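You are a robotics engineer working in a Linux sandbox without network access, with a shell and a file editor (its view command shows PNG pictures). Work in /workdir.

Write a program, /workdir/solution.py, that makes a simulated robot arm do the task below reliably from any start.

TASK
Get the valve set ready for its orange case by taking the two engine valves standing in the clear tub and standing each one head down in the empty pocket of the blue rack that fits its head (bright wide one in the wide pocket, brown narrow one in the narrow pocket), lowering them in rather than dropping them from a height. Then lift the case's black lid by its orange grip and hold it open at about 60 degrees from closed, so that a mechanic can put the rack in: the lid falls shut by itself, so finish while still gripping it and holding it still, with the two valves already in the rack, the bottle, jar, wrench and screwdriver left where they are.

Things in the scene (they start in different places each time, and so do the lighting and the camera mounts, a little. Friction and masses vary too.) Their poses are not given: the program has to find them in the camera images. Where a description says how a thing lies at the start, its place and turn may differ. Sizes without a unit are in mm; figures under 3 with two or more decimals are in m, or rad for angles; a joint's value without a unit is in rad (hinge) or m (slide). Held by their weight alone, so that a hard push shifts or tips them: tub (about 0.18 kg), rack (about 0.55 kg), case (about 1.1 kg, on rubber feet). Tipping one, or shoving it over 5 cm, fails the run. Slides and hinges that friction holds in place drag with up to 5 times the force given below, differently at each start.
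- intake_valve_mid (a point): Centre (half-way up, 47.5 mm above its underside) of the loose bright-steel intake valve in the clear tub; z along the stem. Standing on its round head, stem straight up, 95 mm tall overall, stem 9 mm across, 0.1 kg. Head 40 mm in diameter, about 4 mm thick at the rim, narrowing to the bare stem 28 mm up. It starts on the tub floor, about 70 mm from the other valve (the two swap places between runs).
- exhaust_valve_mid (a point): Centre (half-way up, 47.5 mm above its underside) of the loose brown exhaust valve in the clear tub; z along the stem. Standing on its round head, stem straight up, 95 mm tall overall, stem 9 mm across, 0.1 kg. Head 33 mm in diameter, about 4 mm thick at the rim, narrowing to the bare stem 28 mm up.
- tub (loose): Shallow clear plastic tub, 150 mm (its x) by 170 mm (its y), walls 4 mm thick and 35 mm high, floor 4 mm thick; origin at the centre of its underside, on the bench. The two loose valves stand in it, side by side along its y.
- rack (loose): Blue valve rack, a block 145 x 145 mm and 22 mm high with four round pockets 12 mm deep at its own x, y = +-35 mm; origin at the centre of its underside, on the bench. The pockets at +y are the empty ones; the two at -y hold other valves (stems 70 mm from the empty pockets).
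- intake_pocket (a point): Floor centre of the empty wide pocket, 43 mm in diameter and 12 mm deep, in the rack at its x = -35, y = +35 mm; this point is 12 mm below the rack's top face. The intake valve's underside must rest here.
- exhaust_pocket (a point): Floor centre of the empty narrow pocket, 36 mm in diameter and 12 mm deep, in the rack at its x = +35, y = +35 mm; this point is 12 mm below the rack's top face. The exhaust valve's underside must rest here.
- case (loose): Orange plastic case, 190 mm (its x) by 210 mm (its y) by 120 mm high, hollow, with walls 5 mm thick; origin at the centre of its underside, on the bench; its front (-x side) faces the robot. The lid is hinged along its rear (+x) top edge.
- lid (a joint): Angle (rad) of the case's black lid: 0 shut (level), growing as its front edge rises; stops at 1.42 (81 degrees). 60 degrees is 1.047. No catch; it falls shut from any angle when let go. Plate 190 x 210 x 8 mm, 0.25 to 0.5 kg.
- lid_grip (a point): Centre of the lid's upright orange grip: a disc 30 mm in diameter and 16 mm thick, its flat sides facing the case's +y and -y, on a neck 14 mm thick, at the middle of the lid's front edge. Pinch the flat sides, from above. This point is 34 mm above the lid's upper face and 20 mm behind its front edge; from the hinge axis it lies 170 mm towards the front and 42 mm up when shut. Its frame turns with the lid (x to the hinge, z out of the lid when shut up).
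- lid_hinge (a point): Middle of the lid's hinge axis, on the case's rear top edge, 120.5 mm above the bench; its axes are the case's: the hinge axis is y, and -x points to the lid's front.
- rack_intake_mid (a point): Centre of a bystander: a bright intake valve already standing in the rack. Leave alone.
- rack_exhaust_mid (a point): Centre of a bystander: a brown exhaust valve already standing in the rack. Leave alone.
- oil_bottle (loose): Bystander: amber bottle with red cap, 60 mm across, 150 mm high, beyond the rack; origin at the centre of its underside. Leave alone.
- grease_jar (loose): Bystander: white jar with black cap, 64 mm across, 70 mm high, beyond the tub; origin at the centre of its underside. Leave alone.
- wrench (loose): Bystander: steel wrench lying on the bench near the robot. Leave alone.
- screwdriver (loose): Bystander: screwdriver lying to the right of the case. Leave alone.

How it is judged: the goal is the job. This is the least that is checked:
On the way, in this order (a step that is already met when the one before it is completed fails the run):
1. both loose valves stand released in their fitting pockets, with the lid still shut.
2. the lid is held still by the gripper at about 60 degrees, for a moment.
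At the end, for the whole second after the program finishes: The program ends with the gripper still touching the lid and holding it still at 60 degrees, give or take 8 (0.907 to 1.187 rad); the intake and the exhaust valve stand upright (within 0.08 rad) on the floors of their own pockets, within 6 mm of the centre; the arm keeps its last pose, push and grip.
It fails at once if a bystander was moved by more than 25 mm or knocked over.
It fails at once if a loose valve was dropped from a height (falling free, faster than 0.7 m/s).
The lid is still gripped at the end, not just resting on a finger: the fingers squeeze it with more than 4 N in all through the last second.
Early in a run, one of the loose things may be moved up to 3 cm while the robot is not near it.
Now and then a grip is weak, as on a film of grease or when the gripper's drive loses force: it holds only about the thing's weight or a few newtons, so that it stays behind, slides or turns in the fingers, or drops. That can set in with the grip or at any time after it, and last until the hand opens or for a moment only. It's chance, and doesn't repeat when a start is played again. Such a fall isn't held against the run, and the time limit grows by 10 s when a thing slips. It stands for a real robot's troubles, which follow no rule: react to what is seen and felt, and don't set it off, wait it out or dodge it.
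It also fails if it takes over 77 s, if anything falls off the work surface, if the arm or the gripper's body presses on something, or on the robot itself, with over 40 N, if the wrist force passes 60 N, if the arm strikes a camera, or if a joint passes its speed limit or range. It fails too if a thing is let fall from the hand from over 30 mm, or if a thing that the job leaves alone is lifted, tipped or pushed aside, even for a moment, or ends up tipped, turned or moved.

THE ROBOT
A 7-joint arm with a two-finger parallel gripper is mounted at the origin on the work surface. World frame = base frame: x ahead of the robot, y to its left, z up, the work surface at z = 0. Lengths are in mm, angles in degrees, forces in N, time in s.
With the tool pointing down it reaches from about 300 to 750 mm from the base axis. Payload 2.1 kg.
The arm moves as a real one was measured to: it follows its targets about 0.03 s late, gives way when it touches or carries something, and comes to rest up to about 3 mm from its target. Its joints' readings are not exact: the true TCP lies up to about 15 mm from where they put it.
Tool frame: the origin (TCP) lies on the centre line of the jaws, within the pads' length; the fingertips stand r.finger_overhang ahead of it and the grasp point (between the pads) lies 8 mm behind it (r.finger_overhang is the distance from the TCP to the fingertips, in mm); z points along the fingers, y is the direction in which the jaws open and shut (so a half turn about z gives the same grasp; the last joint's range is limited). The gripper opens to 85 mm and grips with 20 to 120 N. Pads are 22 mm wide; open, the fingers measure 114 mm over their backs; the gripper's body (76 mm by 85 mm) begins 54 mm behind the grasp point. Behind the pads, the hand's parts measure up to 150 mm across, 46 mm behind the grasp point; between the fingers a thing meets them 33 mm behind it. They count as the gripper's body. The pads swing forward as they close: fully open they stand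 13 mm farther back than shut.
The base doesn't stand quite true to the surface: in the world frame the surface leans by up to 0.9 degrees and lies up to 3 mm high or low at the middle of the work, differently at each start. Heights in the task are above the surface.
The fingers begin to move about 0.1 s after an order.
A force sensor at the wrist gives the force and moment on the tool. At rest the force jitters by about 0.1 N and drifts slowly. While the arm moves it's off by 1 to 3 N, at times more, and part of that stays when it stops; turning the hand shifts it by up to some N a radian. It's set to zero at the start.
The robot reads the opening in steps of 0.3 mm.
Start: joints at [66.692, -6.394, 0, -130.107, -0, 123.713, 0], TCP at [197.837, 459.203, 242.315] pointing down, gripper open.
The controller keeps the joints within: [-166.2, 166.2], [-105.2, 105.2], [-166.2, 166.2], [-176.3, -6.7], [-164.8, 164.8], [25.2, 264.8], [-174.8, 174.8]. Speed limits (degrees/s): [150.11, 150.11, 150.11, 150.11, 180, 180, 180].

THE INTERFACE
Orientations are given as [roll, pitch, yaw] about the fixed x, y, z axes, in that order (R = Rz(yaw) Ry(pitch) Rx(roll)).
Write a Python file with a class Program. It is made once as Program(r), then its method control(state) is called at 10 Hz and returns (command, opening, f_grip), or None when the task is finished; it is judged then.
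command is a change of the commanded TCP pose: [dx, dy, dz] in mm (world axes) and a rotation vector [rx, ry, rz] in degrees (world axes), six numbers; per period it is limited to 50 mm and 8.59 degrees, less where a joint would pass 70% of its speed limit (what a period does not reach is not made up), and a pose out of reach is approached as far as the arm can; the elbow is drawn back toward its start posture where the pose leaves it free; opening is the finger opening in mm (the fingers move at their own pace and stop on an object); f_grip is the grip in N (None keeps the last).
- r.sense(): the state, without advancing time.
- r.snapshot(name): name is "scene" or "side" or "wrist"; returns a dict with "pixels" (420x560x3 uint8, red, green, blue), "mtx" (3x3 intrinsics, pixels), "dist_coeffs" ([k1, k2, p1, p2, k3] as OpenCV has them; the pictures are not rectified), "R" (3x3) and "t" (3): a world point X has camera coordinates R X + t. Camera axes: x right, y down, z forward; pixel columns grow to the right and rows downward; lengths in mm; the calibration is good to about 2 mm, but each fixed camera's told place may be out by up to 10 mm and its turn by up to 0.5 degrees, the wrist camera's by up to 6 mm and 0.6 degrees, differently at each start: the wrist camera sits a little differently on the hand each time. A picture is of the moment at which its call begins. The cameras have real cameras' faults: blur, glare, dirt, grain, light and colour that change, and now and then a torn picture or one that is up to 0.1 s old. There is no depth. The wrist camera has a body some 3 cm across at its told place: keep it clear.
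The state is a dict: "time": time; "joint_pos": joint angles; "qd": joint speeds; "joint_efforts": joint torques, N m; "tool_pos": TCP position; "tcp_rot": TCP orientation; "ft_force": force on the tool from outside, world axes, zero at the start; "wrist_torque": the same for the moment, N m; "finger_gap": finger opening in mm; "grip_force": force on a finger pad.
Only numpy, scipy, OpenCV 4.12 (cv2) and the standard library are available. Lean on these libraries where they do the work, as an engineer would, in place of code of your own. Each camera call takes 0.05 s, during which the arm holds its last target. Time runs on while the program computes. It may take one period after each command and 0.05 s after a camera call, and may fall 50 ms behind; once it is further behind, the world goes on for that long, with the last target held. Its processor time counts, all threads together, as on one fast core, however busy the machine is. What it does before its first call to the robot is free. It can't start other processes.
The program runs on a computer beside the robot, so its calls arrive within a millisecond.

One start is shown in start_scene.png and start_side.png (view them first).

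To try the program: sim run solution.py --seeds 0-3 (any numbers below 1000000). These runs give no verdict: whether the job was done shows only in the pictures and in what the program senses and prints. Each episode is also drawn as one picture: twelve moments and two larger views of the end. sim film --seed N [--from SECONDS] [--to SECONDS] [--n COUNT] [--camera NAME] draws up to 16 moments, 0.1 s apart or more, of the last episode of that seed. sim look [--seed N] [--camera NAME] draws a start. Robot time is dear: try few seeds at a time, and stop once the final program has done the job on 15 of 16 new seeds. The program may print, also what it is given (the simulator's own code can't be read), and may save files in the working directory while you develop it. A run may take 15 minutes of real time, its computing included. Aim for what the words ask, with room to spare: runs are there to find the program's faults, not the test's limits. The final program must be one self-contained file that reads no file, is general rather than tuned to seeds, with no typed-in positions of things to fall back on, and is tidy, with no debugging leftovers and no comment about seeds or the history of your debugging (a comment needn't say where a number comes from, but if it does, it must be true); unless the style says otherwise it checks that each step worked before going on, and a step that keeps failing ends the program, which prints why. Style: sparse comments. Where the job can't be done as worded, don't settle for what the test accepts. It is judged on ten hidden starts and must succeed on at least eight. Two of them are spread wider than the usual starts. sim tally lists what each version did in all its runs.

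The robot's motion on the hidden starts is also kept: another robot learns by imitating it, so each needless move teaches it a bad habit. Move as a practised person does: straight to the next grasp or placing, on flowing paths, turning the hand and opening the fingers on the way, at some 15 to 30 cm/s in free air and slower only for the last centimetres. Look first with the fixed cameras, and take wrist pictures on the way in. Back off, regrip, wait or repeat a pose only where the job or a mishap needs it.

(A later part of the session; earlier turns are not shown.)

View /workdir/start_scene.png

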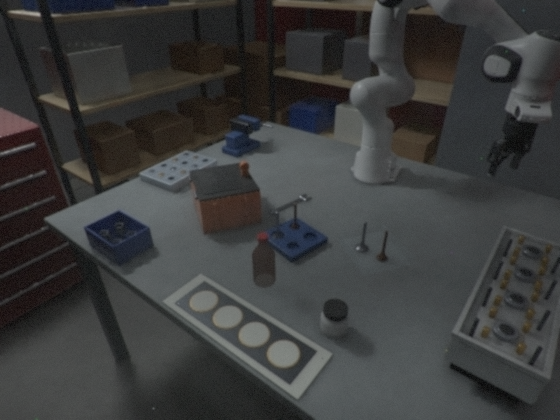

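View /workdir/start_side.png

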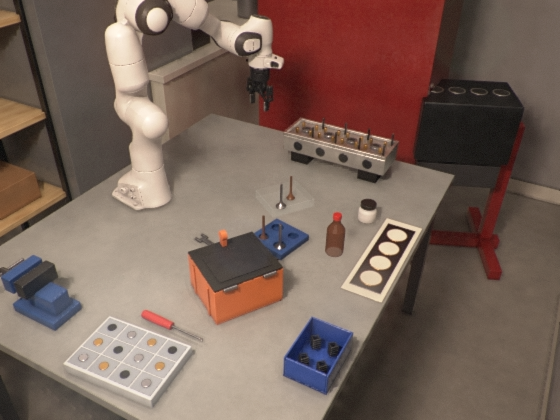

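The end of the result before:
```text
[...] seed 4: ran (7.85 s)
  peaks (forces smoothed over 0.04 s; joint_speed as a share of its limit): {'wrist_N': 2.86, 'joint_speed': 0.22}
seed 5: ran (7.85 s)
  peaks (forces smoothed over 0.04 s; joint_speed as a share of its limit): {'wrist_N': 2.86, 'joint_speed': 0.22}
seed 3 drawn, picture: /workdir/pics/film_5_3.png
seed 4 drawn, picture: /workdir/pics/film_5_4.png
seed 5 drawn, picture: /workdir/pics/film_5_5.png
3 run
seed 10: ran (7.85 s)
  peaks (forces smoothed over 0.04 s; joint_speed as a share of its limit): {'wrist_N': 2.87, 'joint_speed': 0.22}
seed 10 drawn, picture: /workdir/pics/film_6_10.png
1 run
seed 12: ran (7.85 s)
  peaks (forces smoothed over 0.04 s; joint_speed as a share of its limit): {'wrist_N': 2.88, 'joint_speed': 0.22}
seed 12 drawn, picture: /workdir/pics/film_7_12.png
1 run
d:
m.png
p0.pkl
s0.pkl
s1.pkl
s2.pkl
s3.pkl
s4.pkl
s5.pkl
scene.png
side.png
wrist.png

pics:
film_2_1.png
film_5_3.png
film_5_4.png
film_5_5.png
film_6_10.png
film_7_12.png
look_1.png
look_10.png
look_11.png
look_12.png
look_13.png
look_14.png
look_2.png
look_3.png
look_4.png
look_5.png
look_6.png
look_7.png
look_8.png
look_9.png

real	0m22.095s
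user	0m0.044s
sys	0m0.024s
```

```bash
cd /workdir; cat > v.py <<'E'
import pickle,cv2,numpy as np
from scipy.spatial.transform import Rotation as Ro
np.set_printoptions(precision=2,suppress=True,linewidth=200)
rows=[]
for k in range(6):
    P,L=pickle.load(open('d/s%d.pkl'%k,'rb'))
    rows.append(np.hstack([P[i]['pixels'] for i in (0,6,8,10)]))
    for i in (2,5,6,10):
        p=P[i];st=p['st'];Rt=Ro.from_euler('xyz',st['tcp_rot'],degrees=True).as_matrix()
        C=-p['R'].T@p['t']
        print(k,i,Rt.T@(C-st['tool_pos']),Ro.from_matrix(Rt.T@p['R'].T).as_euler('xyz',degrees=True),st['finger_gap'],p['mtx'][[0,1,0,1],[0,1,2,2]],p['dist_coeffs'][:2])
    print([(-P[i]['R'].T@P[i]['t']) for i in (0,1)])
for st,p,y in L: print(round(st['time'],2),st['tool_pos'],p,st['tcp_rot'],round(y,1),st['ft_force'],round(st['finger_gap'],1),round(st['grip_force'],1))
cv2.imwrite('d/m.png',np.vstack(rows[:3])[...,::-1]);cv2.imwrite('d/m2.png',np.vstack(rows[3:])[...,::-1])
E
python3 v.py
```

View /workdir/d/m.png

View /workdir/d/m2.png

```text
0 2 [ -70.5    -4.44 -131.26] [-16.24  -0.   -89.98] 85.39999999999999 [292.02 296.16 279.5  209.5 ] [-0.04 -0.  ]
0 5 [ -70.5    -4.44 -131.27] [-16.24  -0.   -89.98] 40.04 [292.02 296.16 279.5  209.5 ] [-0.04 -0.  ]
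0 6 [ -70.5    -4.44 -131.27] [-16.24  -0.   -89.99] 40.04 [292.02 296.16 279.5  209.5 ] [-0.04 -0.  ]
0 10 [ -70.5    -4.44 -131.27] [-16.24  -0.   -89.99] 50.12 [292.02 296.16 279.5  209.5 ] [-0.04 -0.  ]
[array([1268.53,  519.09,  681.3 ]), array([ 1234.84, -1262.57,  1091.81])]
1 2 [ -70.5    -4.45 -131.27] [-16.24  -0.   -89.99] 85.39999999999999 [292.02 296.16 279.5  209.5 ] [-0.04 -0.  ]
1 5 [ -70.5    -4.45 -131.27] [-16.24  -0.   -89.98] 40.04 [292.02 296.16 279.5  209.5 ] [-0.04 -0.  ]
1 6 [ -70.5    -4.45 -131.27] [-16.24  -0.   -89.99] 40.04 [292.02 296.16 279.5  209.5 ] [-0.04 -0.  ]
1 10 [ -70.5    -4.45 -131.27] [-16.24  -0.   -89.98] 50.12 [292.02 296.16 279.5  209.5 ] [-0.04 -0.  ]
[array([1263.93,  519.81,  723.2 ]), array([ 1202.36, -1281.33,  1089.88])]
2 2 [ -70.5    -4.45 -131.27] [-16.24  -0.   -89.98] 85.39999999999999 [292.02 296.16 279.5  209.5 ] [-0.04 -0.  ]
2 5 [ -70.5    -4.45 -131.27] [-16.24  -0.   -89.99] 40.04 [292.02 296.16 279.5  209.5 ] [-0.04 -0.  ]
2 6 [ -70.5    -4.45 -131.27] [-16.24  -0.   -89.99] 40.04 [292.02 296.16 279.5  209.5 ] [-0.04 -0.  ]
2 10 [ -70.5    -4.45 -131.27] [-16.24  -0.   -89.98] 50.12 [292.02 296.16 279.5  209.5 ] [-0.04 -0.  ]
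[array([1263.3,  530.5,  727. ]), array([ 1184.81, -1254.4 ,  1088.87])]
3 2 [ -70.5    -4.44 -131.27] [-16.24  -0.   -89.99] 85.39999999999999 [292.02 296.16 279.5  209.5 ] [-0.04 -0.  ]
3 5 [ -70.5    -4.44 -131.27] [-16.24  -0.   -89.99] 40.04 [292.02 296.16 279.5  209.5 ] [-0.04 -0.  ]
3 6 [ -70.5    -4.44 -131.27] [-16.24  -0.   -89.99] 40.04 [292.02 296.16 279.5  209.5 ] [-0.04 -0.  ]
3 10 [ -70.5    -4.44 -131.26] [-16.24  -0.   -89.98] 50.12 [292.02 296.16 279.5  209.5 ] [-0.04 -0.  ]
[array([1277.51,  559.38,  714.43]), array([ 1246.51, -1289.04,  1114.22])]
4 2 [ -70.5    -4.45 -131.27] [-16.24  -0.   -89.99] 85.39999999999999 [292.02 296.16 279.5  209.5 ] [-0.04 -0.  ]
4 5 [ -70.5    -4.44 -131.27] [-16.24  -0.   -89.98] 40.04 [292.02 296.16 279.5  209.5 ] [-0.04 -0.  ]
4 6 [ -70.5    -4.45 -131.27] [-16.24  -0.   -89.98] 40.04 [292.02 296.16 279.5  209.5 ] [-0.04 -0.  ]
4 10 [ -70.5    -4.44 -131.27] [-16.24  -0.   -89.98] 50.12 [292.02 296.16 279.5  209.5 ] [-0.04 -0.  ]
[array([1265.89,  543.23,  713.55]), array([ 1249.72, -1261.47,  1113.57])]
5 2 [ -70.5    -4.45 -131.27] [-16.24  -0.   -89.98] 85.39999999999999 [292.02 296.16 279.5  209.5 ] [-0.04 -0.  ]
5 5 [ -70.5    -4.45 -131.27] [-16.24  -0.   -89.98] 40.04 [292.02 296.16 279.5  209.5 ] [-0.04 -0.  ]
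5 6 [ -70.5    -4.45 -131.27] [-16.24  -0.   -89.99] 40.04 [292.02 296.16 279.5  209.5 ] [-0.04 -0.  ]
5 10 [ -70.5    -4.45 -131.27] [-16.24  -0.   -89.98] 50.12 [292.02 296.16 279.5  209.5 ] [-0.04 -0.  ]
[array([1254.1 ,  553.06,  728.75]), array([ 1192.04, -1248.09,  1136.35])]
0.0 [197.66 458.4  241.66] [200.5  456.51 241.19] [180.     0.07  66.68] 65.9 [0. 0. 0.] 85.4 0.0
0.35 [198.88 457.86 241.64] [208.51 451.17 239.87] [-180.      0.07   66.1 ] 63.8 [-1.01  0.12 -0.14] 85.4 0.0
0.45 [204.97 454.34 240.71] [220.95 442.86 237.82] [-179.96    0.16   64.19] 60.5 [-1.4   0.49  0.23] 73.1 0.0
0.55 [217.43 446.66 238.24] [237.09 432.09 235.15] [-179.89    0.23   61.03] 56.3 [-0.97  0.36  0.12] 59.1 0.0
0.65 [233.58 435.89 235.59] [256.19 419.34 232.  ] [-179.84    0.22   56.89] 51.2 [-0.19  0.81  0.21] 44.0 0.0
0.75 [251.83 423.3  232.87] [277.5  405.12 228.48] [-179.85    0.21   51.97] 45.6 [-0.37  0.53 -0.25] 40.0 0.0
0.85 [272.4  409.01 229.83] [300.3  389.91 224.72] [-179.84    0.18   46.41] 39.6 [-1.26  1.62  0.26] 40.0 0.0
0.95 [294.75 393.03 226.79] [323.83 374.2  220.83] [-179.81    0.13   40.44] 33.3 [-0.63  0.64  0.99] 40.0 0.0
1.05 [318.   376.86 222.68] [347.36 358.5  216.94] [-179.79    0.13   34.24] 27.1 [-1.22  0.3   0.02] 40.0 0.0
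1.15 [341.31 360.91 217.88] [370.16 343.28 213.18] [-179.81    0.12   28.03] 21.1 [-0.23  0.59 -0.37] 40.0 0.0
1.25 [364.57 345.43 214.02] [391.47 329.06 209.66] [-179.88    0.08   22.  ] 15.5 [-0.07  0.12 -1.48] 40.0 0.0
1.35 [386.65 330.45 210.71] [410.57 316.31 206.51] [179.98   0.02  16.34] 10.4 [ 0.55  0.65 -0.04] 40.0 0.0
1.5 [403.86 319.58 207.44] [426.71 305.54 203.84] [179.99   0.08  11.36] 6.2 [-1.95  2.47 -0.03] 40.0 0.0
1.6 [419.98 308.95 205.44] [439.16 297.24 201.79] [179.92  -0.09   6.88] 2.9 [-1.96  0.33 -0.17] 40.0 0.0
1.7 [437.76 295.54 202.12] [447.17 291.89 200.47] [179.9    0.     3.32] 0.7 [ 0.97 -1.08  0.02] 40.0 0.0
1.8 [447.19 289.87 200.04] [450. 290. 200.] [179.9    0.05   1.08] 0.0 [ 0.55 -0.04 -0.48] 40.0 0.0
1.9 [449.9  289.59 199.85] [450. 290. 200.] [179.89  -0.02   0.17] 0.0 [ 0.07  0.93 -0.07] 40.0 0.0
2.0 [450.09 289.82 200.02] [450. 290. 200.] [179.92  -0.03   0.02] 0.0 [-0.21  0.58 -0.06] 40.0 0.0
2.1 [450.04 289.89 199.99] [450. 290. 200.] [179.93  -0.02   0.03] 0.0 [-0.17  0.61  0.02] 40.0 0.0
2.2 [450.03 289.88 199.95] [450. 290. 200.] [179.94  -0.     0.02] 0.0 [-0.21  0.64  0.02] 40.0 0.0
2.3 [449.99 289.92 199.92] [450.79 287.42 200.34] [179.96   0.01   0.02] 0.0 [-0.29  0.52 -0.04] 40.0 0.0
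2.45 [450.49 289.15 199.9 ] [453.01 280.12 201.29] [179.97   0.02  -0.08] 0.0 [-0.64  0.88 -0.3 ] 40.0 0.0
2.55 [452.92 284.79 200.07] [456.46 268.77 202.77] [179.99   0.02  -0.16] 0.0 [-0.47  1.57 -0.09] 26.6 0.0
2.65 [456.73 274.27 201.19] [460.94 254.06 204.69] [-179.99    0.03   -0.2 ] 0.0 [-0.35  1.57 -0.41] 11.8 0.0
2.75 [461.04 259.45 203.53] [466.24 236.66 206.96] [-179.98    0.01   -0.22] 0.0 [-0.59  0.69 -0.19] 9.0 0.0
2.85 [466.03 242.44 206.14] [472.15 217.23 209.49] [-179.97   -0.     -0.23] 0.0 [-0.33  1.67 -0.13] 9.0 0.0
2.95 [471.85 223.41 208.44] [478.47 196.45 212.2 ] [-179.98   -0.01   -0.25] 0.0 [-0.62  1.   -0.9 ] 9.0 0.0
3.05 [478.27 202.6  210.93] [485. 175. 215.] [-179.98   -0.02   -0.26] 0.0 [ 0.06  1.58 -0.53] 9.0 0.0
3.15 [484.78 180.92 213.85] [491.53 153.55 217.8 ] [-179.97   -0.04   -0.27] 0.0 [-0.83  0.89 -0.02] 9.0 0.0
3.25 [491.15 159.23 216.75] [497.85 132.77 220.51] [-179.96   -0.05   -0.27] 0.0 [ 0.26  0.68 -0.18] 9.0 0.0
3.35 [497.   138.   219.03] [503.76 113.34 223.04] [-179.95   -0.08   -0.27] 0.0 [0.07 0.82 0.13] 9.0 0.0
3.45 [502.88 118.02 221.41] [509.06  95.94 225.31] [-179.95   -0.11   -0.26] 0.0 [-0.18  0.4   0.1 ] 9.0 0.0
3.6 [507.56 102.11 224.16] [513.54  81.23 227.23] [-179.94   -0.09   -0.14] 0.0 [-0.57  2.53 -0.39] 9.0 0.0
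3.7 [511.52  88.27 226.38] [516.99  69.88 228.71] [-179.96   -0.16   -0.18] 0.0 [0.01 1.5  0.52] 9.0 0.0
3.8 [516.14  70.42 228.76] [519.21  62.58 229.66] [-179.99   -0.18   -0.25] 0.0 [-0.31 -0.89  0.19] 9.0 0.0
3.9 [518.73  61.41 229.91] [520.  60. 230.] [179.95  -0.15  -0.19] 0.0 [-0.18  0.14 -0.32] 9.0 0.0
4.0 [519.73  59.93 229.98] [520.  60. 230.] [179.89  -0.13  -0.11] 0.0 [-0.39  0.86  0.  ] 9.0 0.0
4.1 [519.85  60.14 229.84] [520.  60. 230.] [179.85  -0.12  -0.08] 0.0 [-0.44  0.93 -0.06] 9.0 0.0
4.2 [519.86  60.08 229.88] [520.  60. 230.] [179.84  -0.13  -0.09] 0.0 [-0.45  0.85 -0.06] 9.0 0.0
4.3 [519.88  59.94 229.92] [520.  60. 230.] [179.84  -0.13  -0.1 ] 0.0 [-0.25  0.79 -0.09] 9.0 0.0
4.4 [519.86  59.99 229.95] [519.33  57.08 230.45] [179.84  -0.13  -0.1 ] 0.0 [-0.17  0.8  -0.07] 9.0 0.0
4.55 [519.83  58.9  229.93] [517.42  48.83 231.72] [179.83  -0.1   -0.1 ] 0.0 [-0.46  1.29 -0.05] 9.0 0.0
4.65 [519.65  53.11 230.14] [514.46  36.01 233.69] [179.83  -0.01  -0.14] 0.0 [-0.09  1.79 -0.43] 22.4 0.0
4.75 [517.6   41.23 231.89] [510.62  19.38 236.25] [179.96   0.04  -0.2 ] 0.0 [ 0.18  1.34 -0.5 ] 37.2 0.0
4.85 [513.53  24.83 235.1 ] [506.08  -0.3  239.28] [-180.     -0.     -0.22] 0.0 [0.13 0.98 0.4 ] 49.8 0.0
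4.95 [508.77   5.64 238.43] [501.02 -22.27 242.66] [180.    -0.03  -0.23] 0.0 [0.02 2.17 0.13] 50.1 0.0
5.05 [503.89 -15.95 241.46] [495.6  -45.75 246.27] [179.99  -0.03  -0.25] 0.0 [-0.14  1.34  0.05] 50.1 0.0
5.15 [498.6  -39.48 244.86] [490. -70. 250.] [179.98  -0.04  -0.26] 0.0 [-0.42  1.79  0.05] 50.1 0.0
5.25 [492.84 -63.89 248.77] [484.4  -94.25 253.73] [179.98  -0.06  -0.27] 0.0 [0.19 0.9  0.13] 50.1 0.0
5.35 [486.96 -88.33 252.65] [ 478.98 -117.73  257.34] [179.98  -0.09  -0.28] 0.0 [0.09 0.83 0.24] 50.1 0.0
5.45 [ 480.93 -112.01  255.75] [ 473.92 -139.7   260.72] [179.99  -0.11  -0.27] 0.0 [-0.22  0.16 -0.74] 50.1 0.0
5.55 [ 475.52 -134.47  258.9 ] [ 469.38 -159.38  263.75] [179.98  -0.14  -0.27] 0.0 [-0.42  0.97 -0.09] 50.1 0.0
5.7 [ 471.3  -152.32  262.31] [ 465.54 -176.01  266.31] [180.    -0.14  -0.13] 0.0 [ 0.47  2.68 -1.16] 50.1 0.0
5.8 [ 467.36 -168.19  265.06] [ 462.58 -188.83  268.28] [179.89  -0.17  -0.18] 0.0 [0.1  2.14 0.24] 50.1 0.0
5.9 [ 461.99 -187.74  268.2 ] [ 460.67 -197.08  269.55] [179.89  -0.21  -0.26] 0.0 [-0.42 -0.53 -0.06] 50.1 0.0
6.0 [ 459.44 -197.69  269.82] [ 460. -200.  270.] [179.83  -0.15  -0.18] 0.0 [-0.65 -0.28  0.11] 50.1 0.0
6.1 [ 459.61 -199.74  269.91] [ 460. -200.  270.] [179.8   -0.1   -0.11] 0.0 [0.27 0.71 0.44] 50.1 0.0
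6.2 [ 459.88 -199.69  269.67] [ 460. -200.  270.] [179.78  -0.05  -0.09] 0.0 [-0.21  0.79  0.02] 50.1 0.0
6.3 [ 459.92 -199.61  269.89] [ 460. -200.  270.] [179.78  -0.07  -0.09] 0.0 [-0.19  0.67  0.01] 50.1 0.0
6.4 [ 459.79 -199.72  270.09] [ 460. -200.  270.] [179.78  -0.08  -0.09] 0.0 [0.07 0.46 0.05] 50.1 0.0
6.5 [ 459.75 -199.73  270.07] [ 460. -200.  270.] [179.78  -0.07  -0.09] 0.0 [-0.08  0.49 -0.01] 50.1 0.0
```

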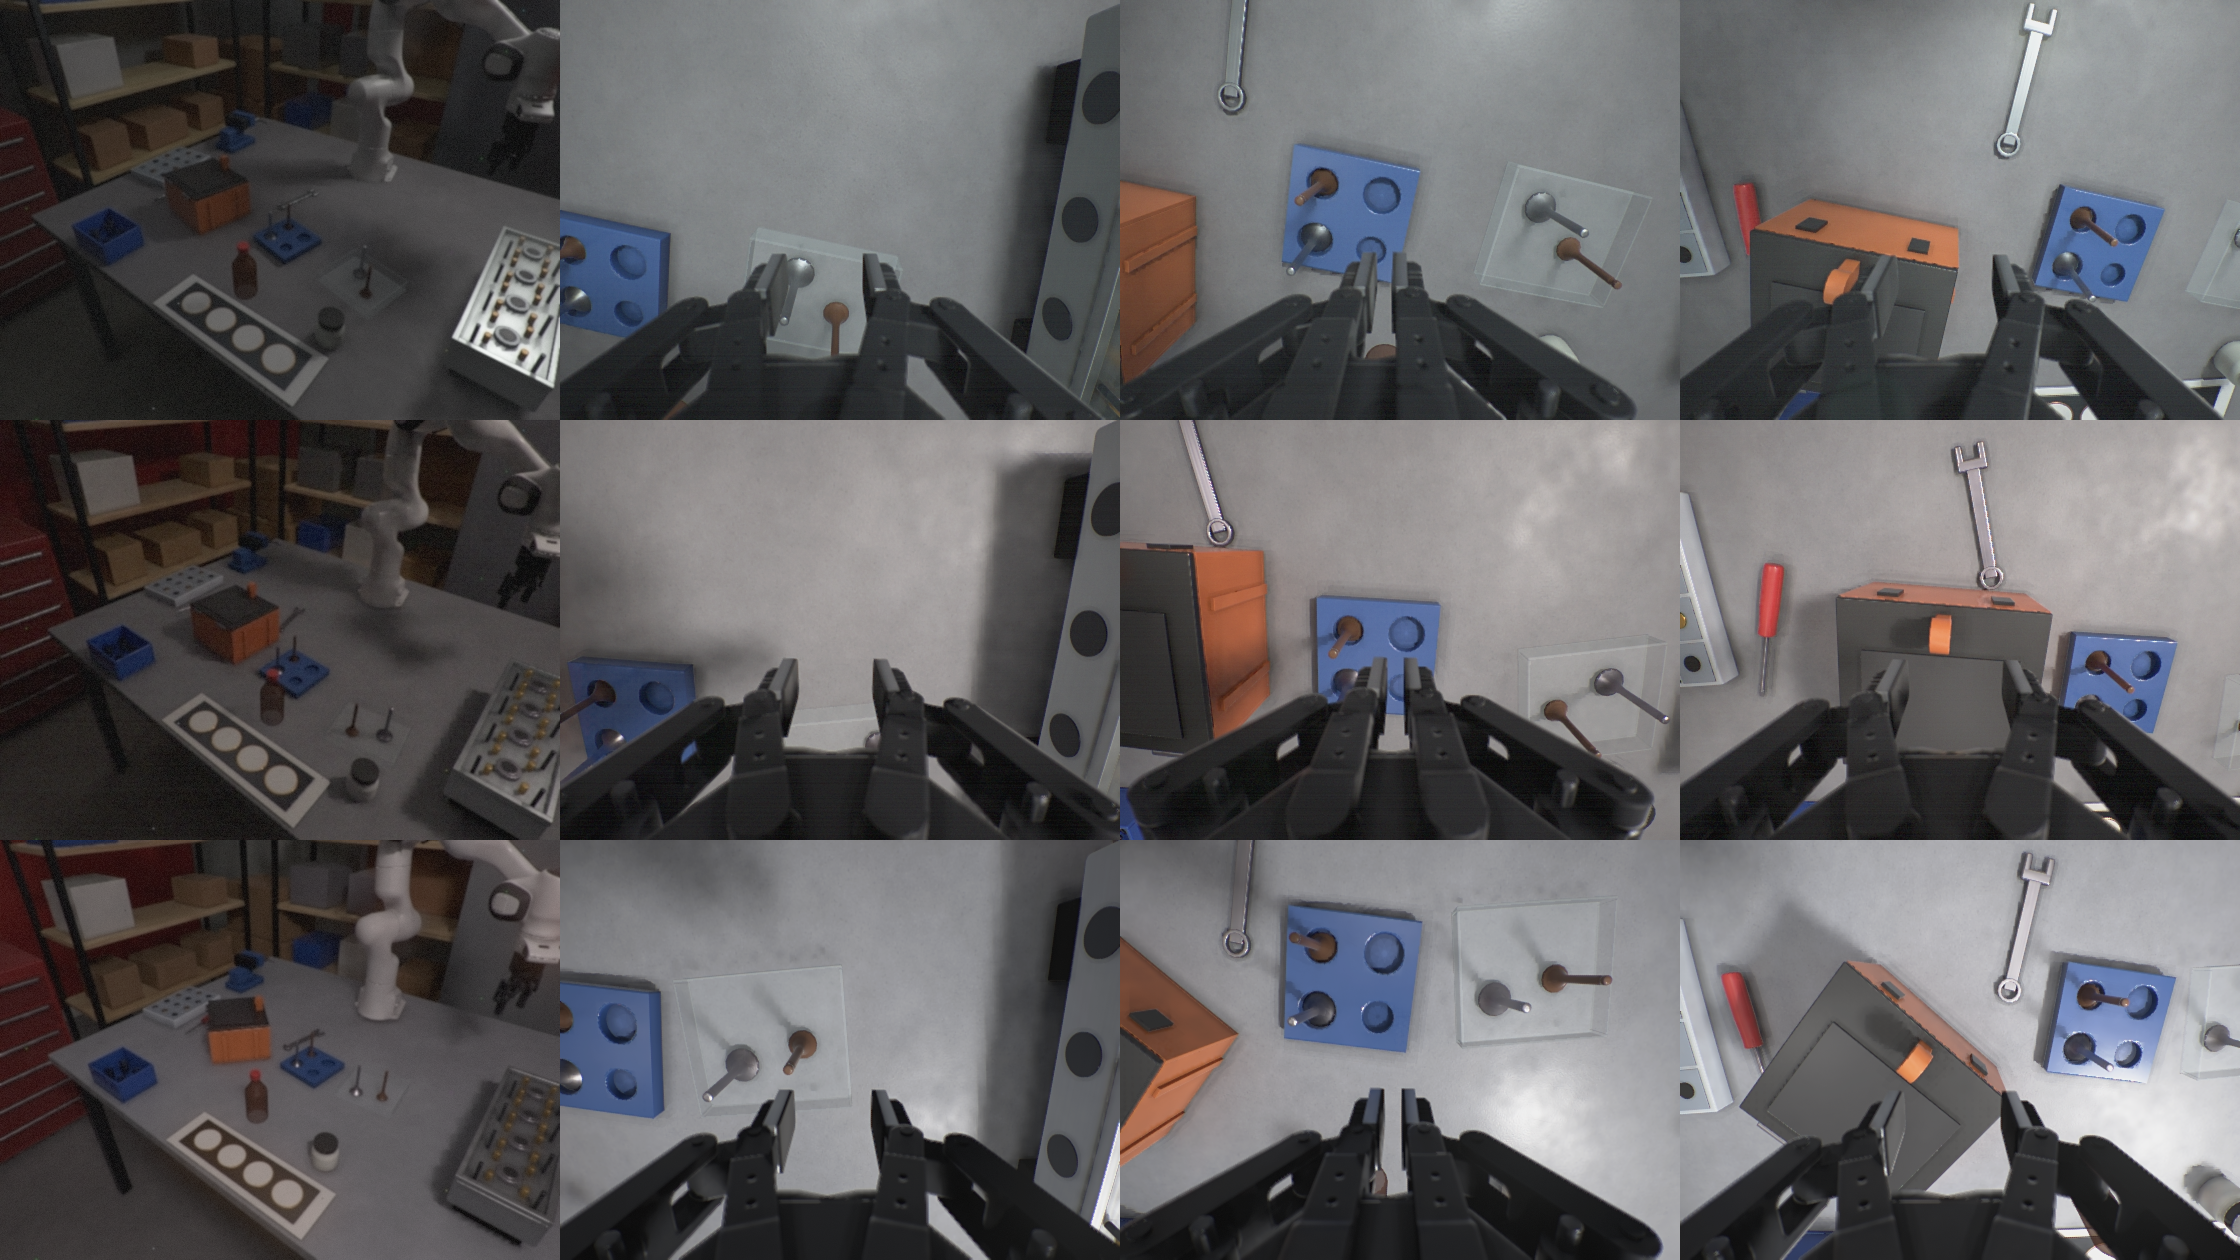

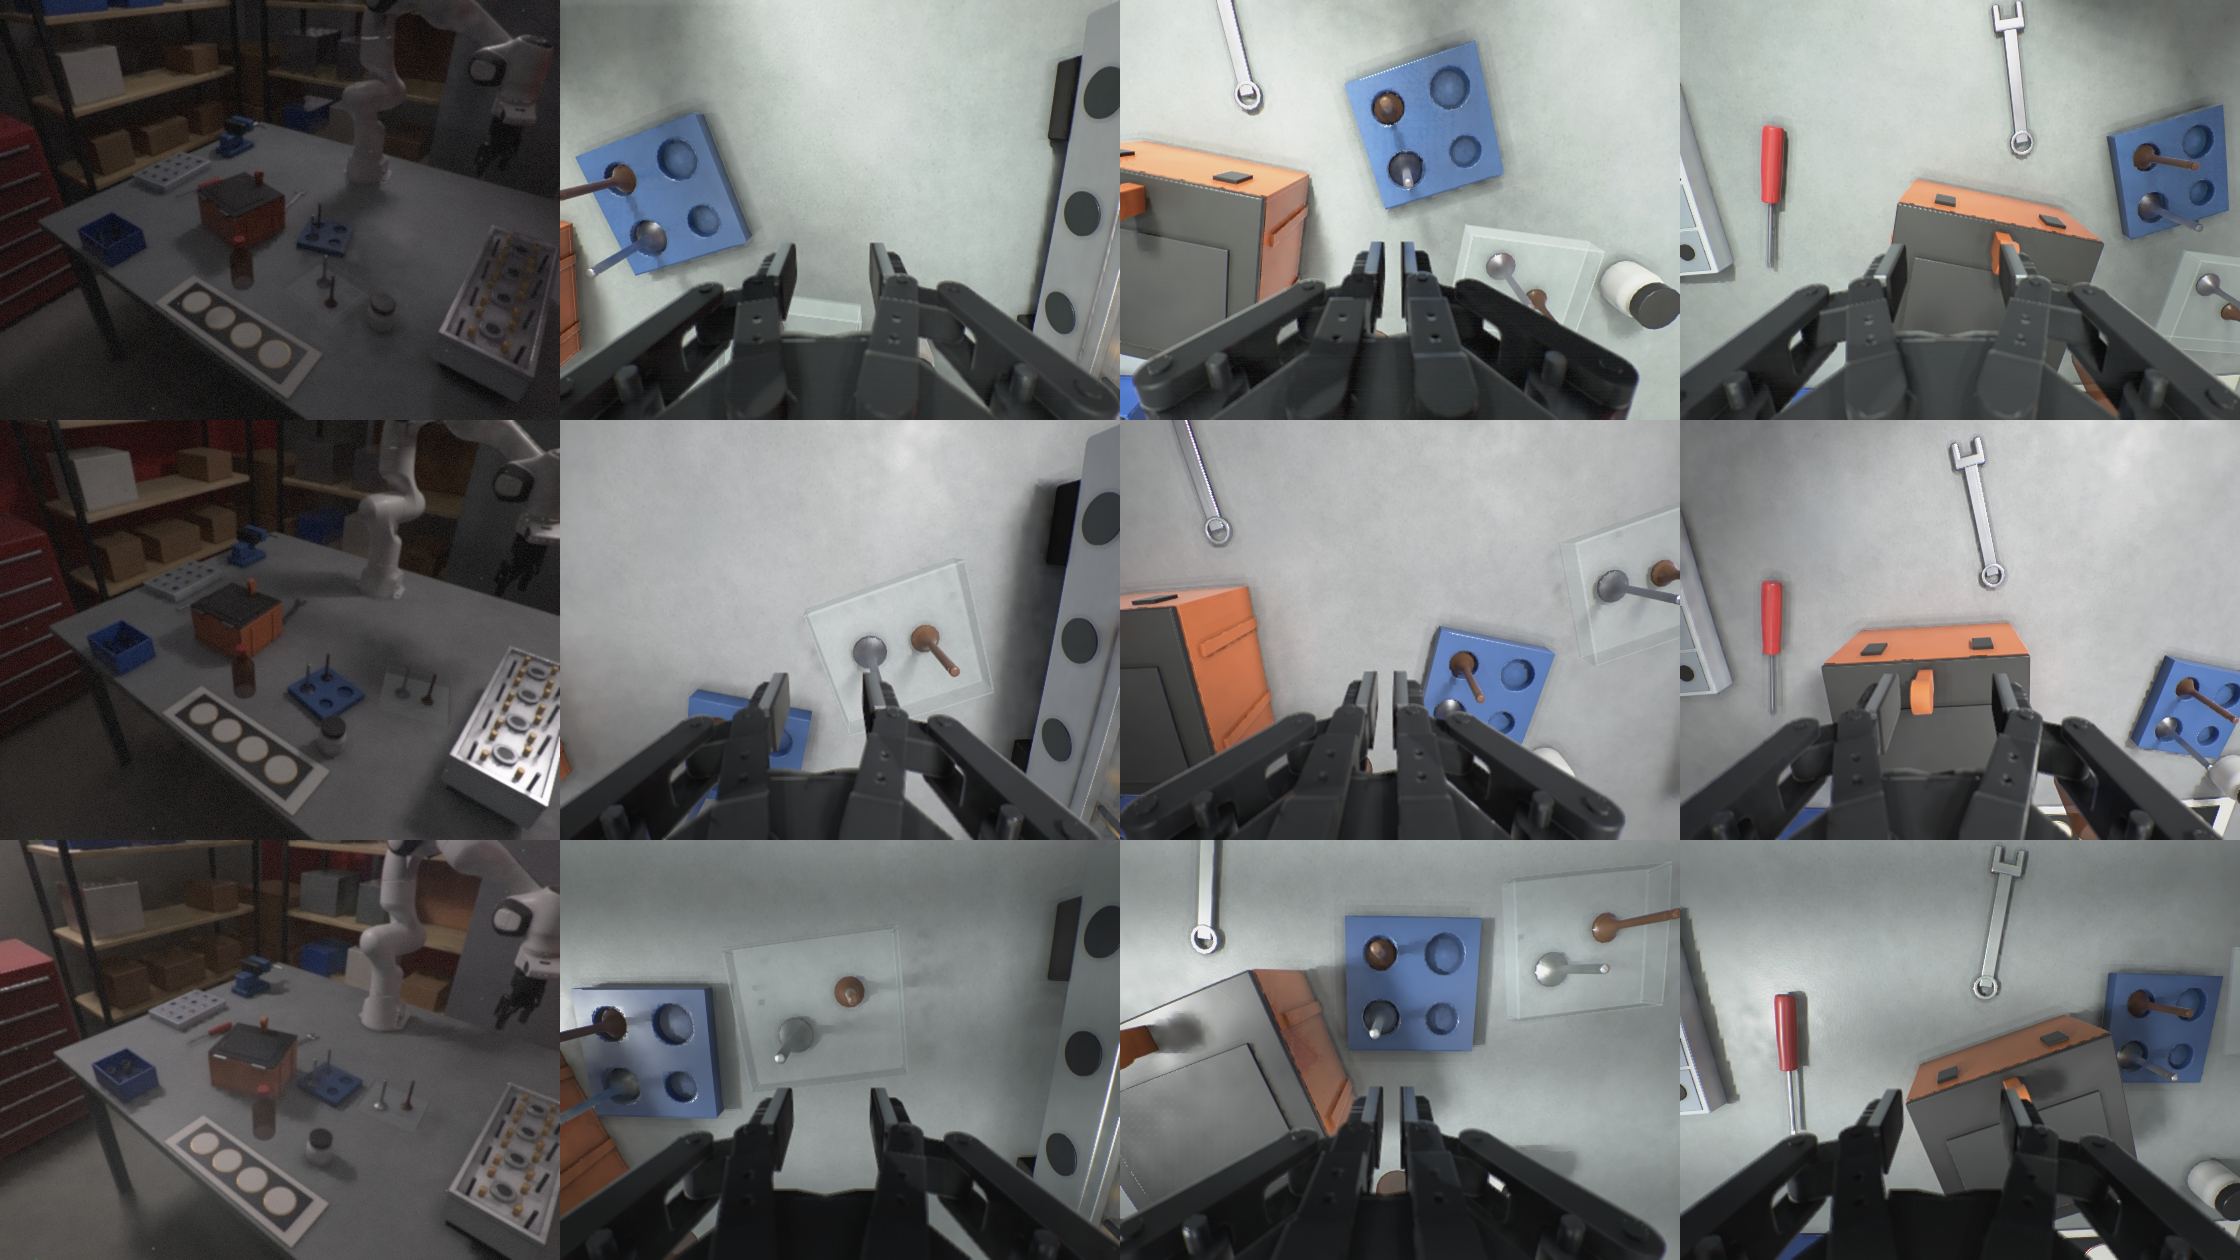

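```bash
cd /workdir; cat > v.py <<'E'
import pickle,cv2,numpy as np
S=[pickle.load(open('d/s%d.pkl'%k,'rb'))[0] for k in range(6)]
def crop(k,i,x,y,w=160,h=120,f=4):
    im=S[k][i]['pixels'][y:y+h,x:x+w]
    return cv2.resize(im,None,fx=f,fy=f,interpolation=cv2.INTER_CUBIC)
a=[crop(2,6,130,170),crop(4,6,270,180),crop(5,6,190,120),crop(2,8,160,70),crop(5,8,220,90),crop(1,10,180,160),crop(2,10,170,160),crop(2,6,190,230),crop(3,6,190,220)]
cv2.imwrite('d/m.png',np.vstack([np.hstack(a[i:i+3]) for i in (0,3,6)])[...,::-1])
a=[]
for k in range(6):
    for i,x,y in((0,180,150),(1,170,150)):
        im=(S[k][i]['pixels'].astype(float)+S[k][i+3]['pixels'])[y:y+180,x:x+270]
        im=np.clip(im*130/np.median(im),0,255).astype(np.uint8)
        a.append(cv2.resize(im,None,fx=2,fy=2,interpolation=cv2.INTER_CUBIC))
cv2.imwrite('d/m2.png',np.vstack([np.hstack(a[i:i+4]) for i in (0,4,8)])[...,::-1])
a=[crop(k,2,130,230,300,140,3) for k in range(6)]
cv2.imwrite('d/m3.png',np.vstack([np.hstack(a[i:i+2]) for i in (0,2,4)])[...,::-1])
E
python3 v.py
```

View /workdir/d/m.png

View /workdir/d/m2.png

View /workdir/d/m3.png

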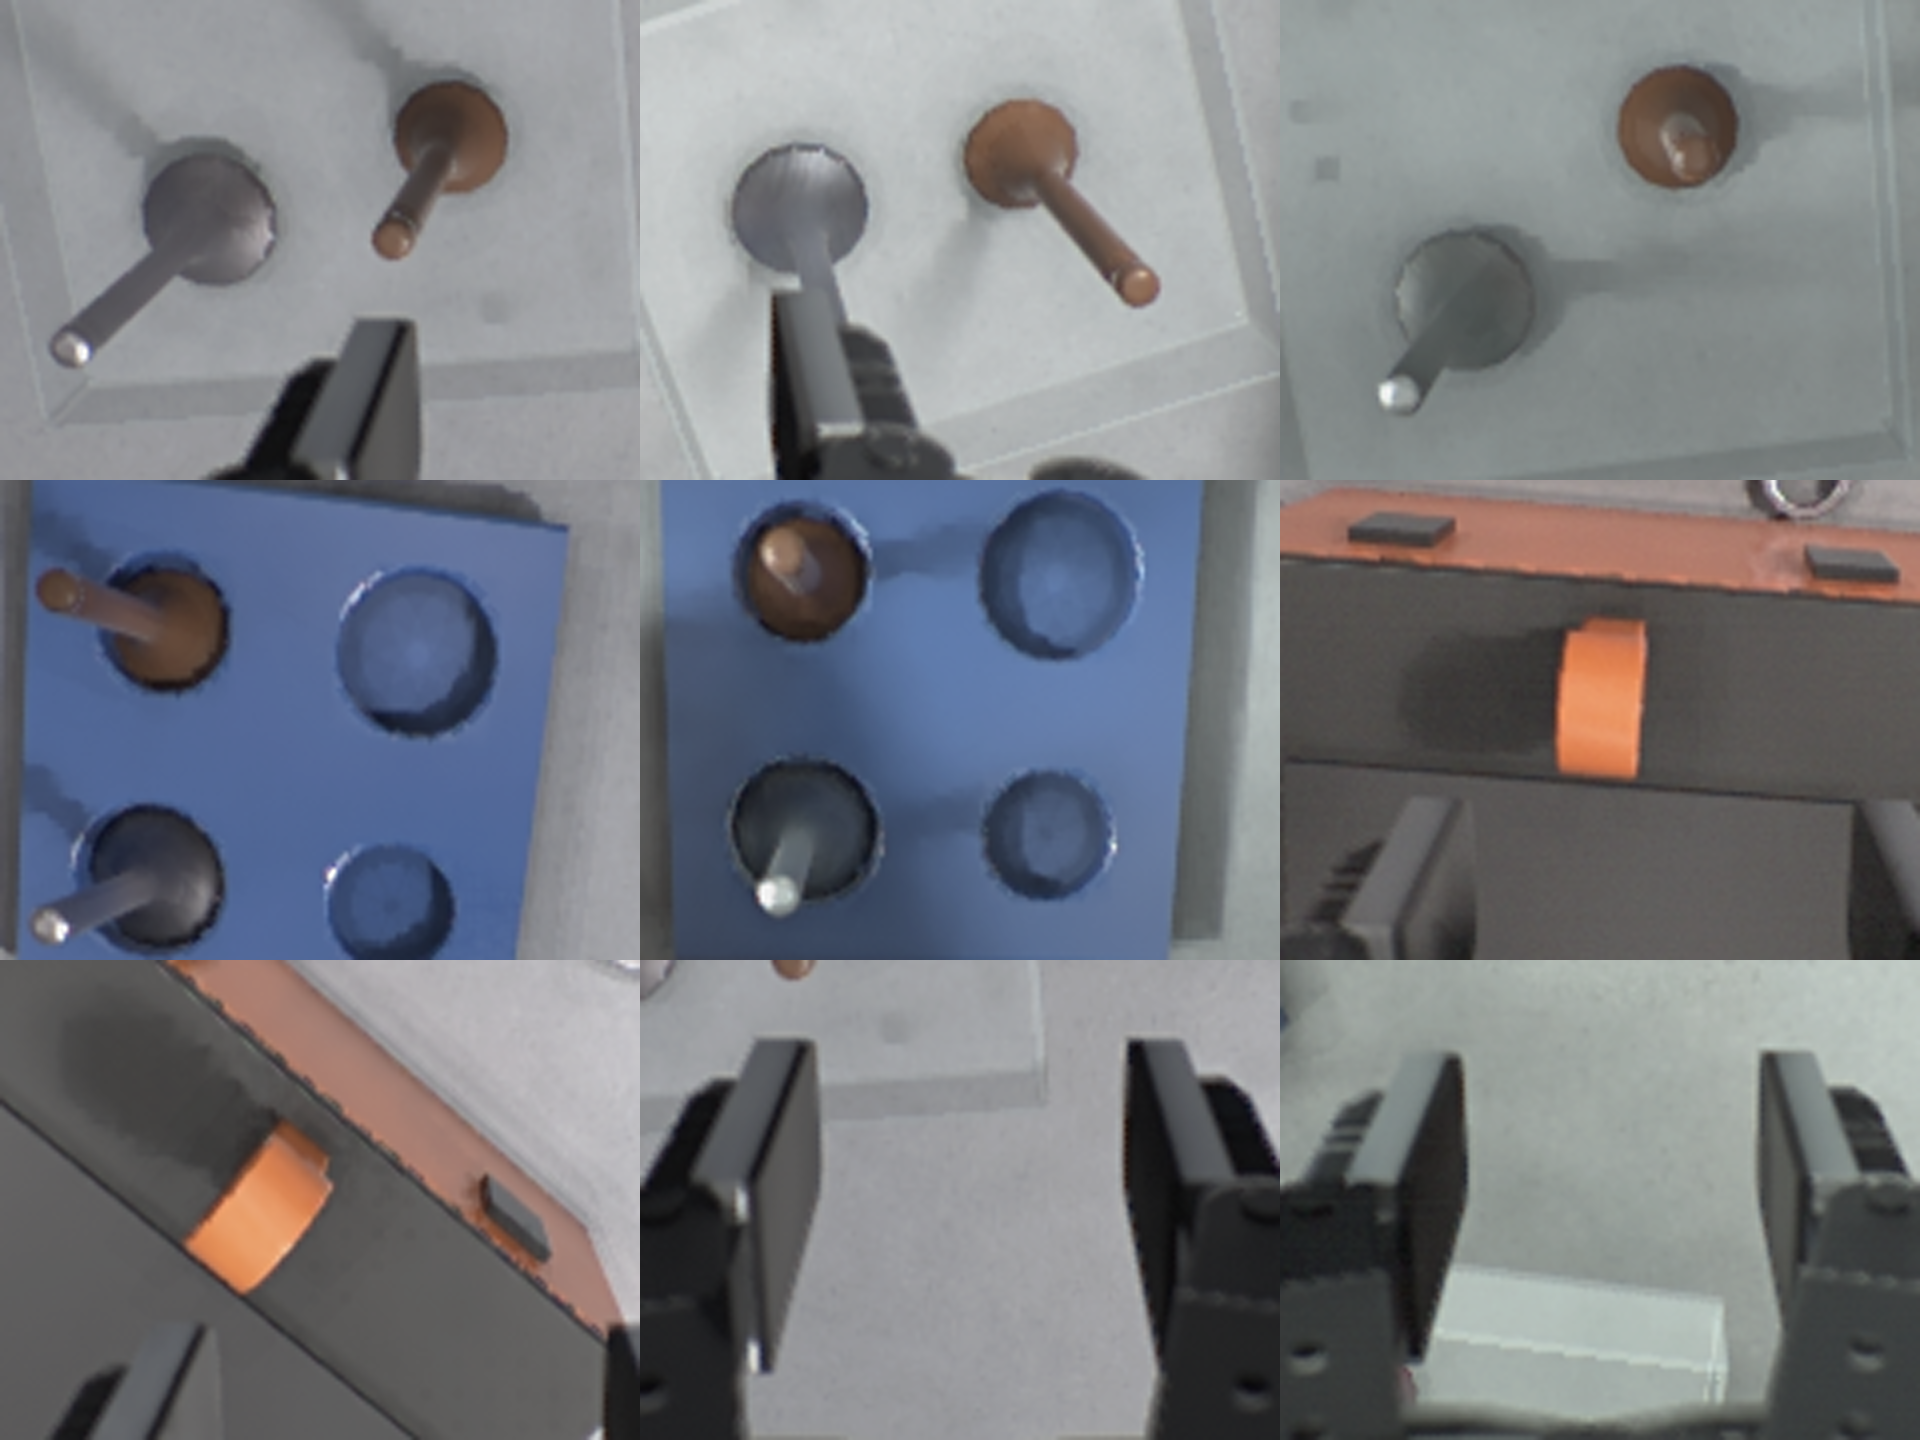

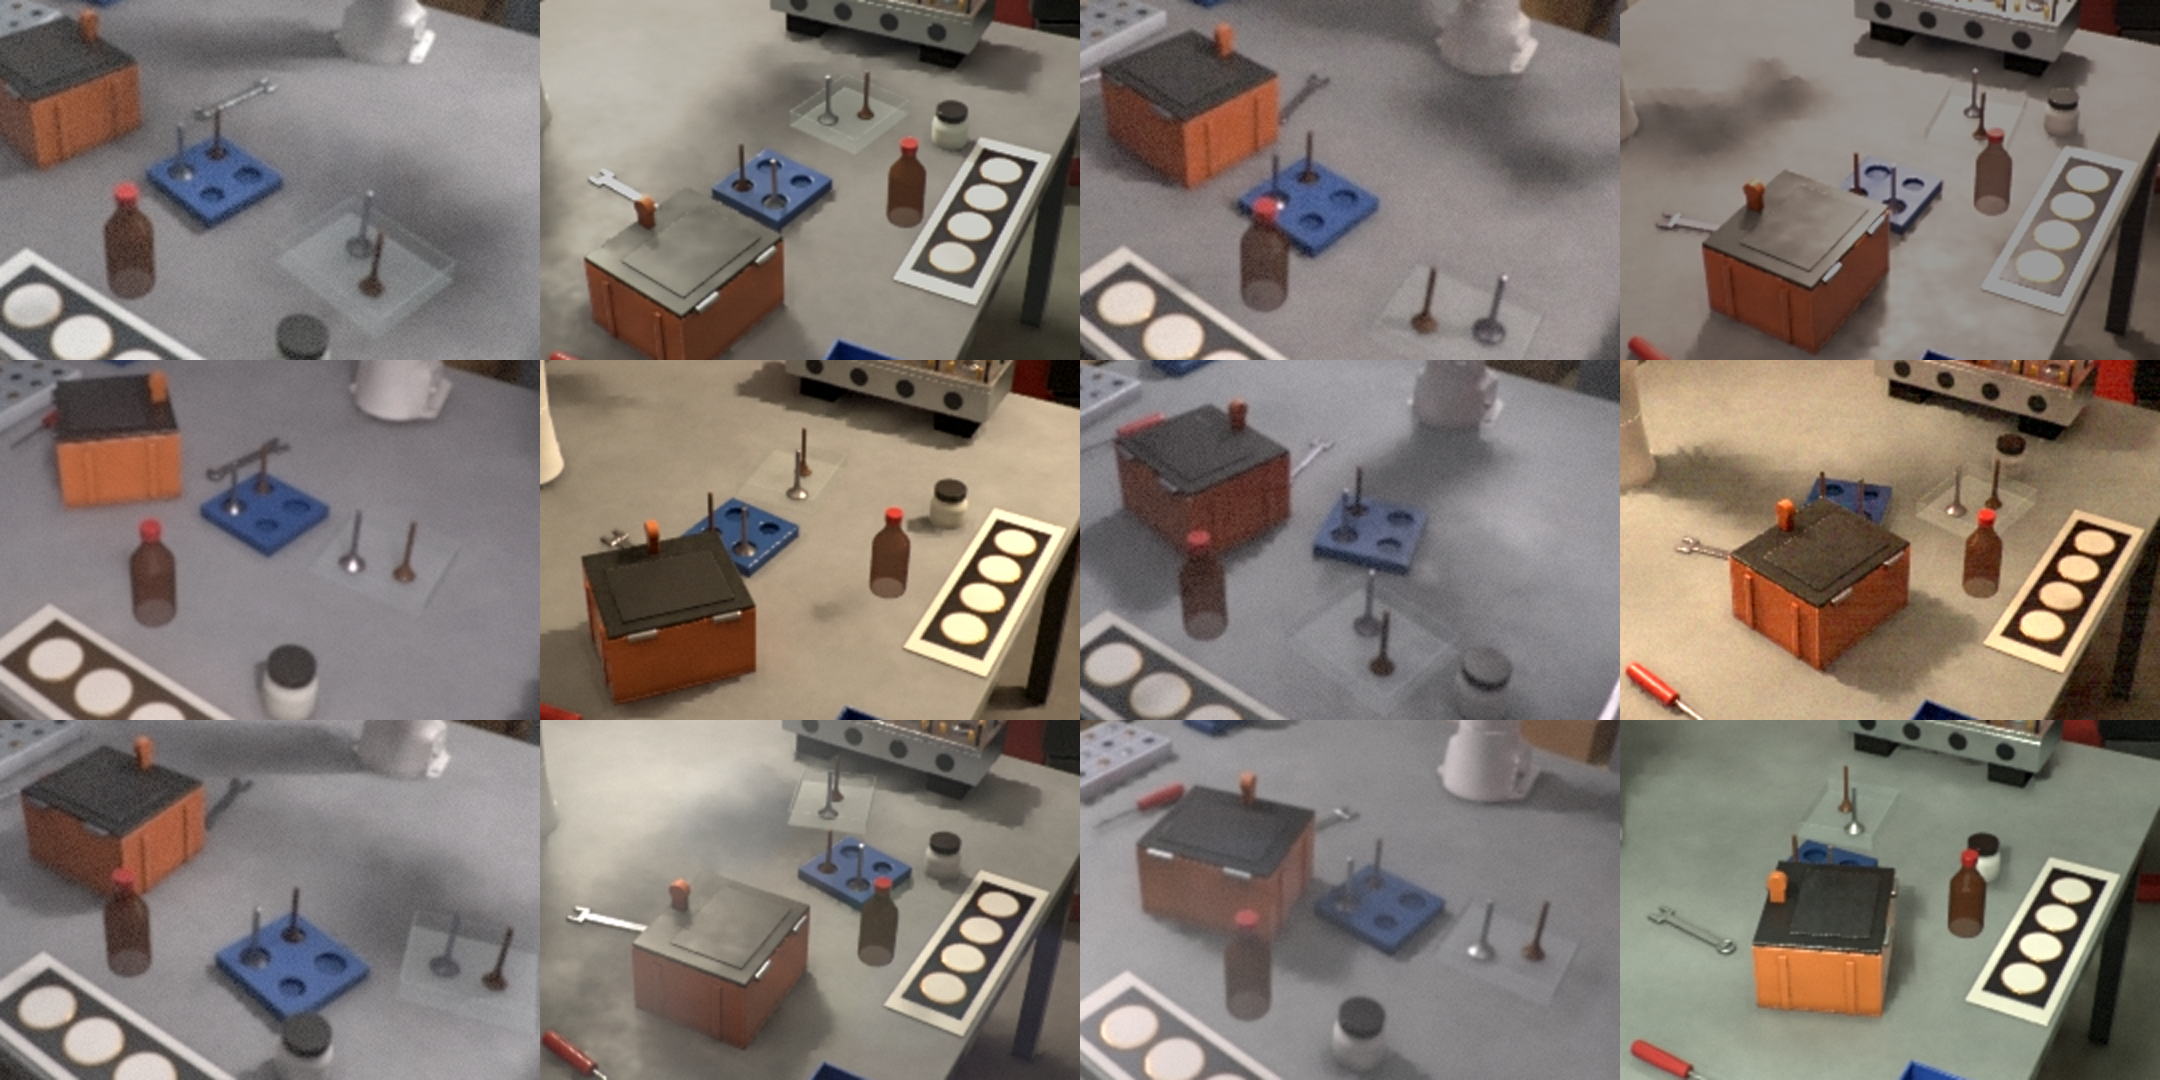

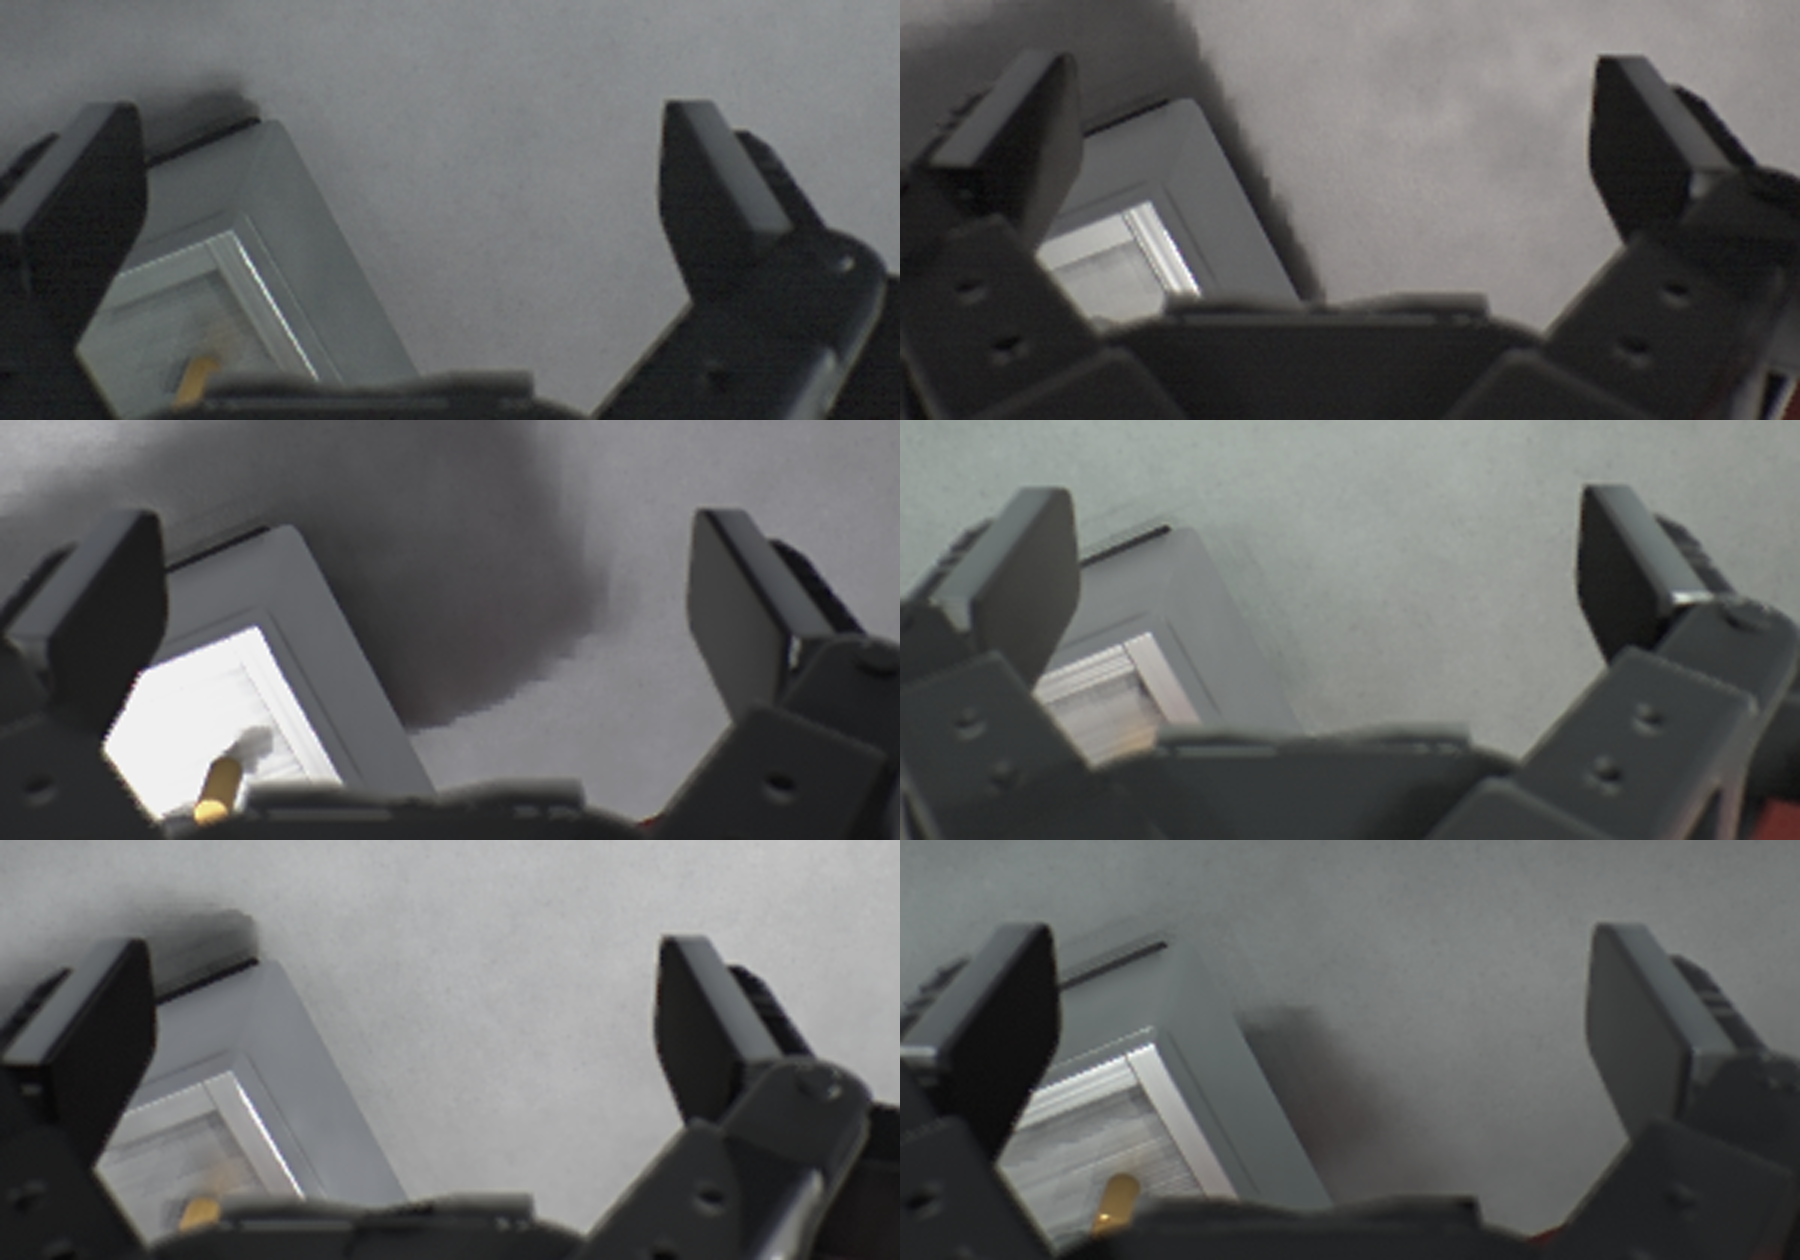

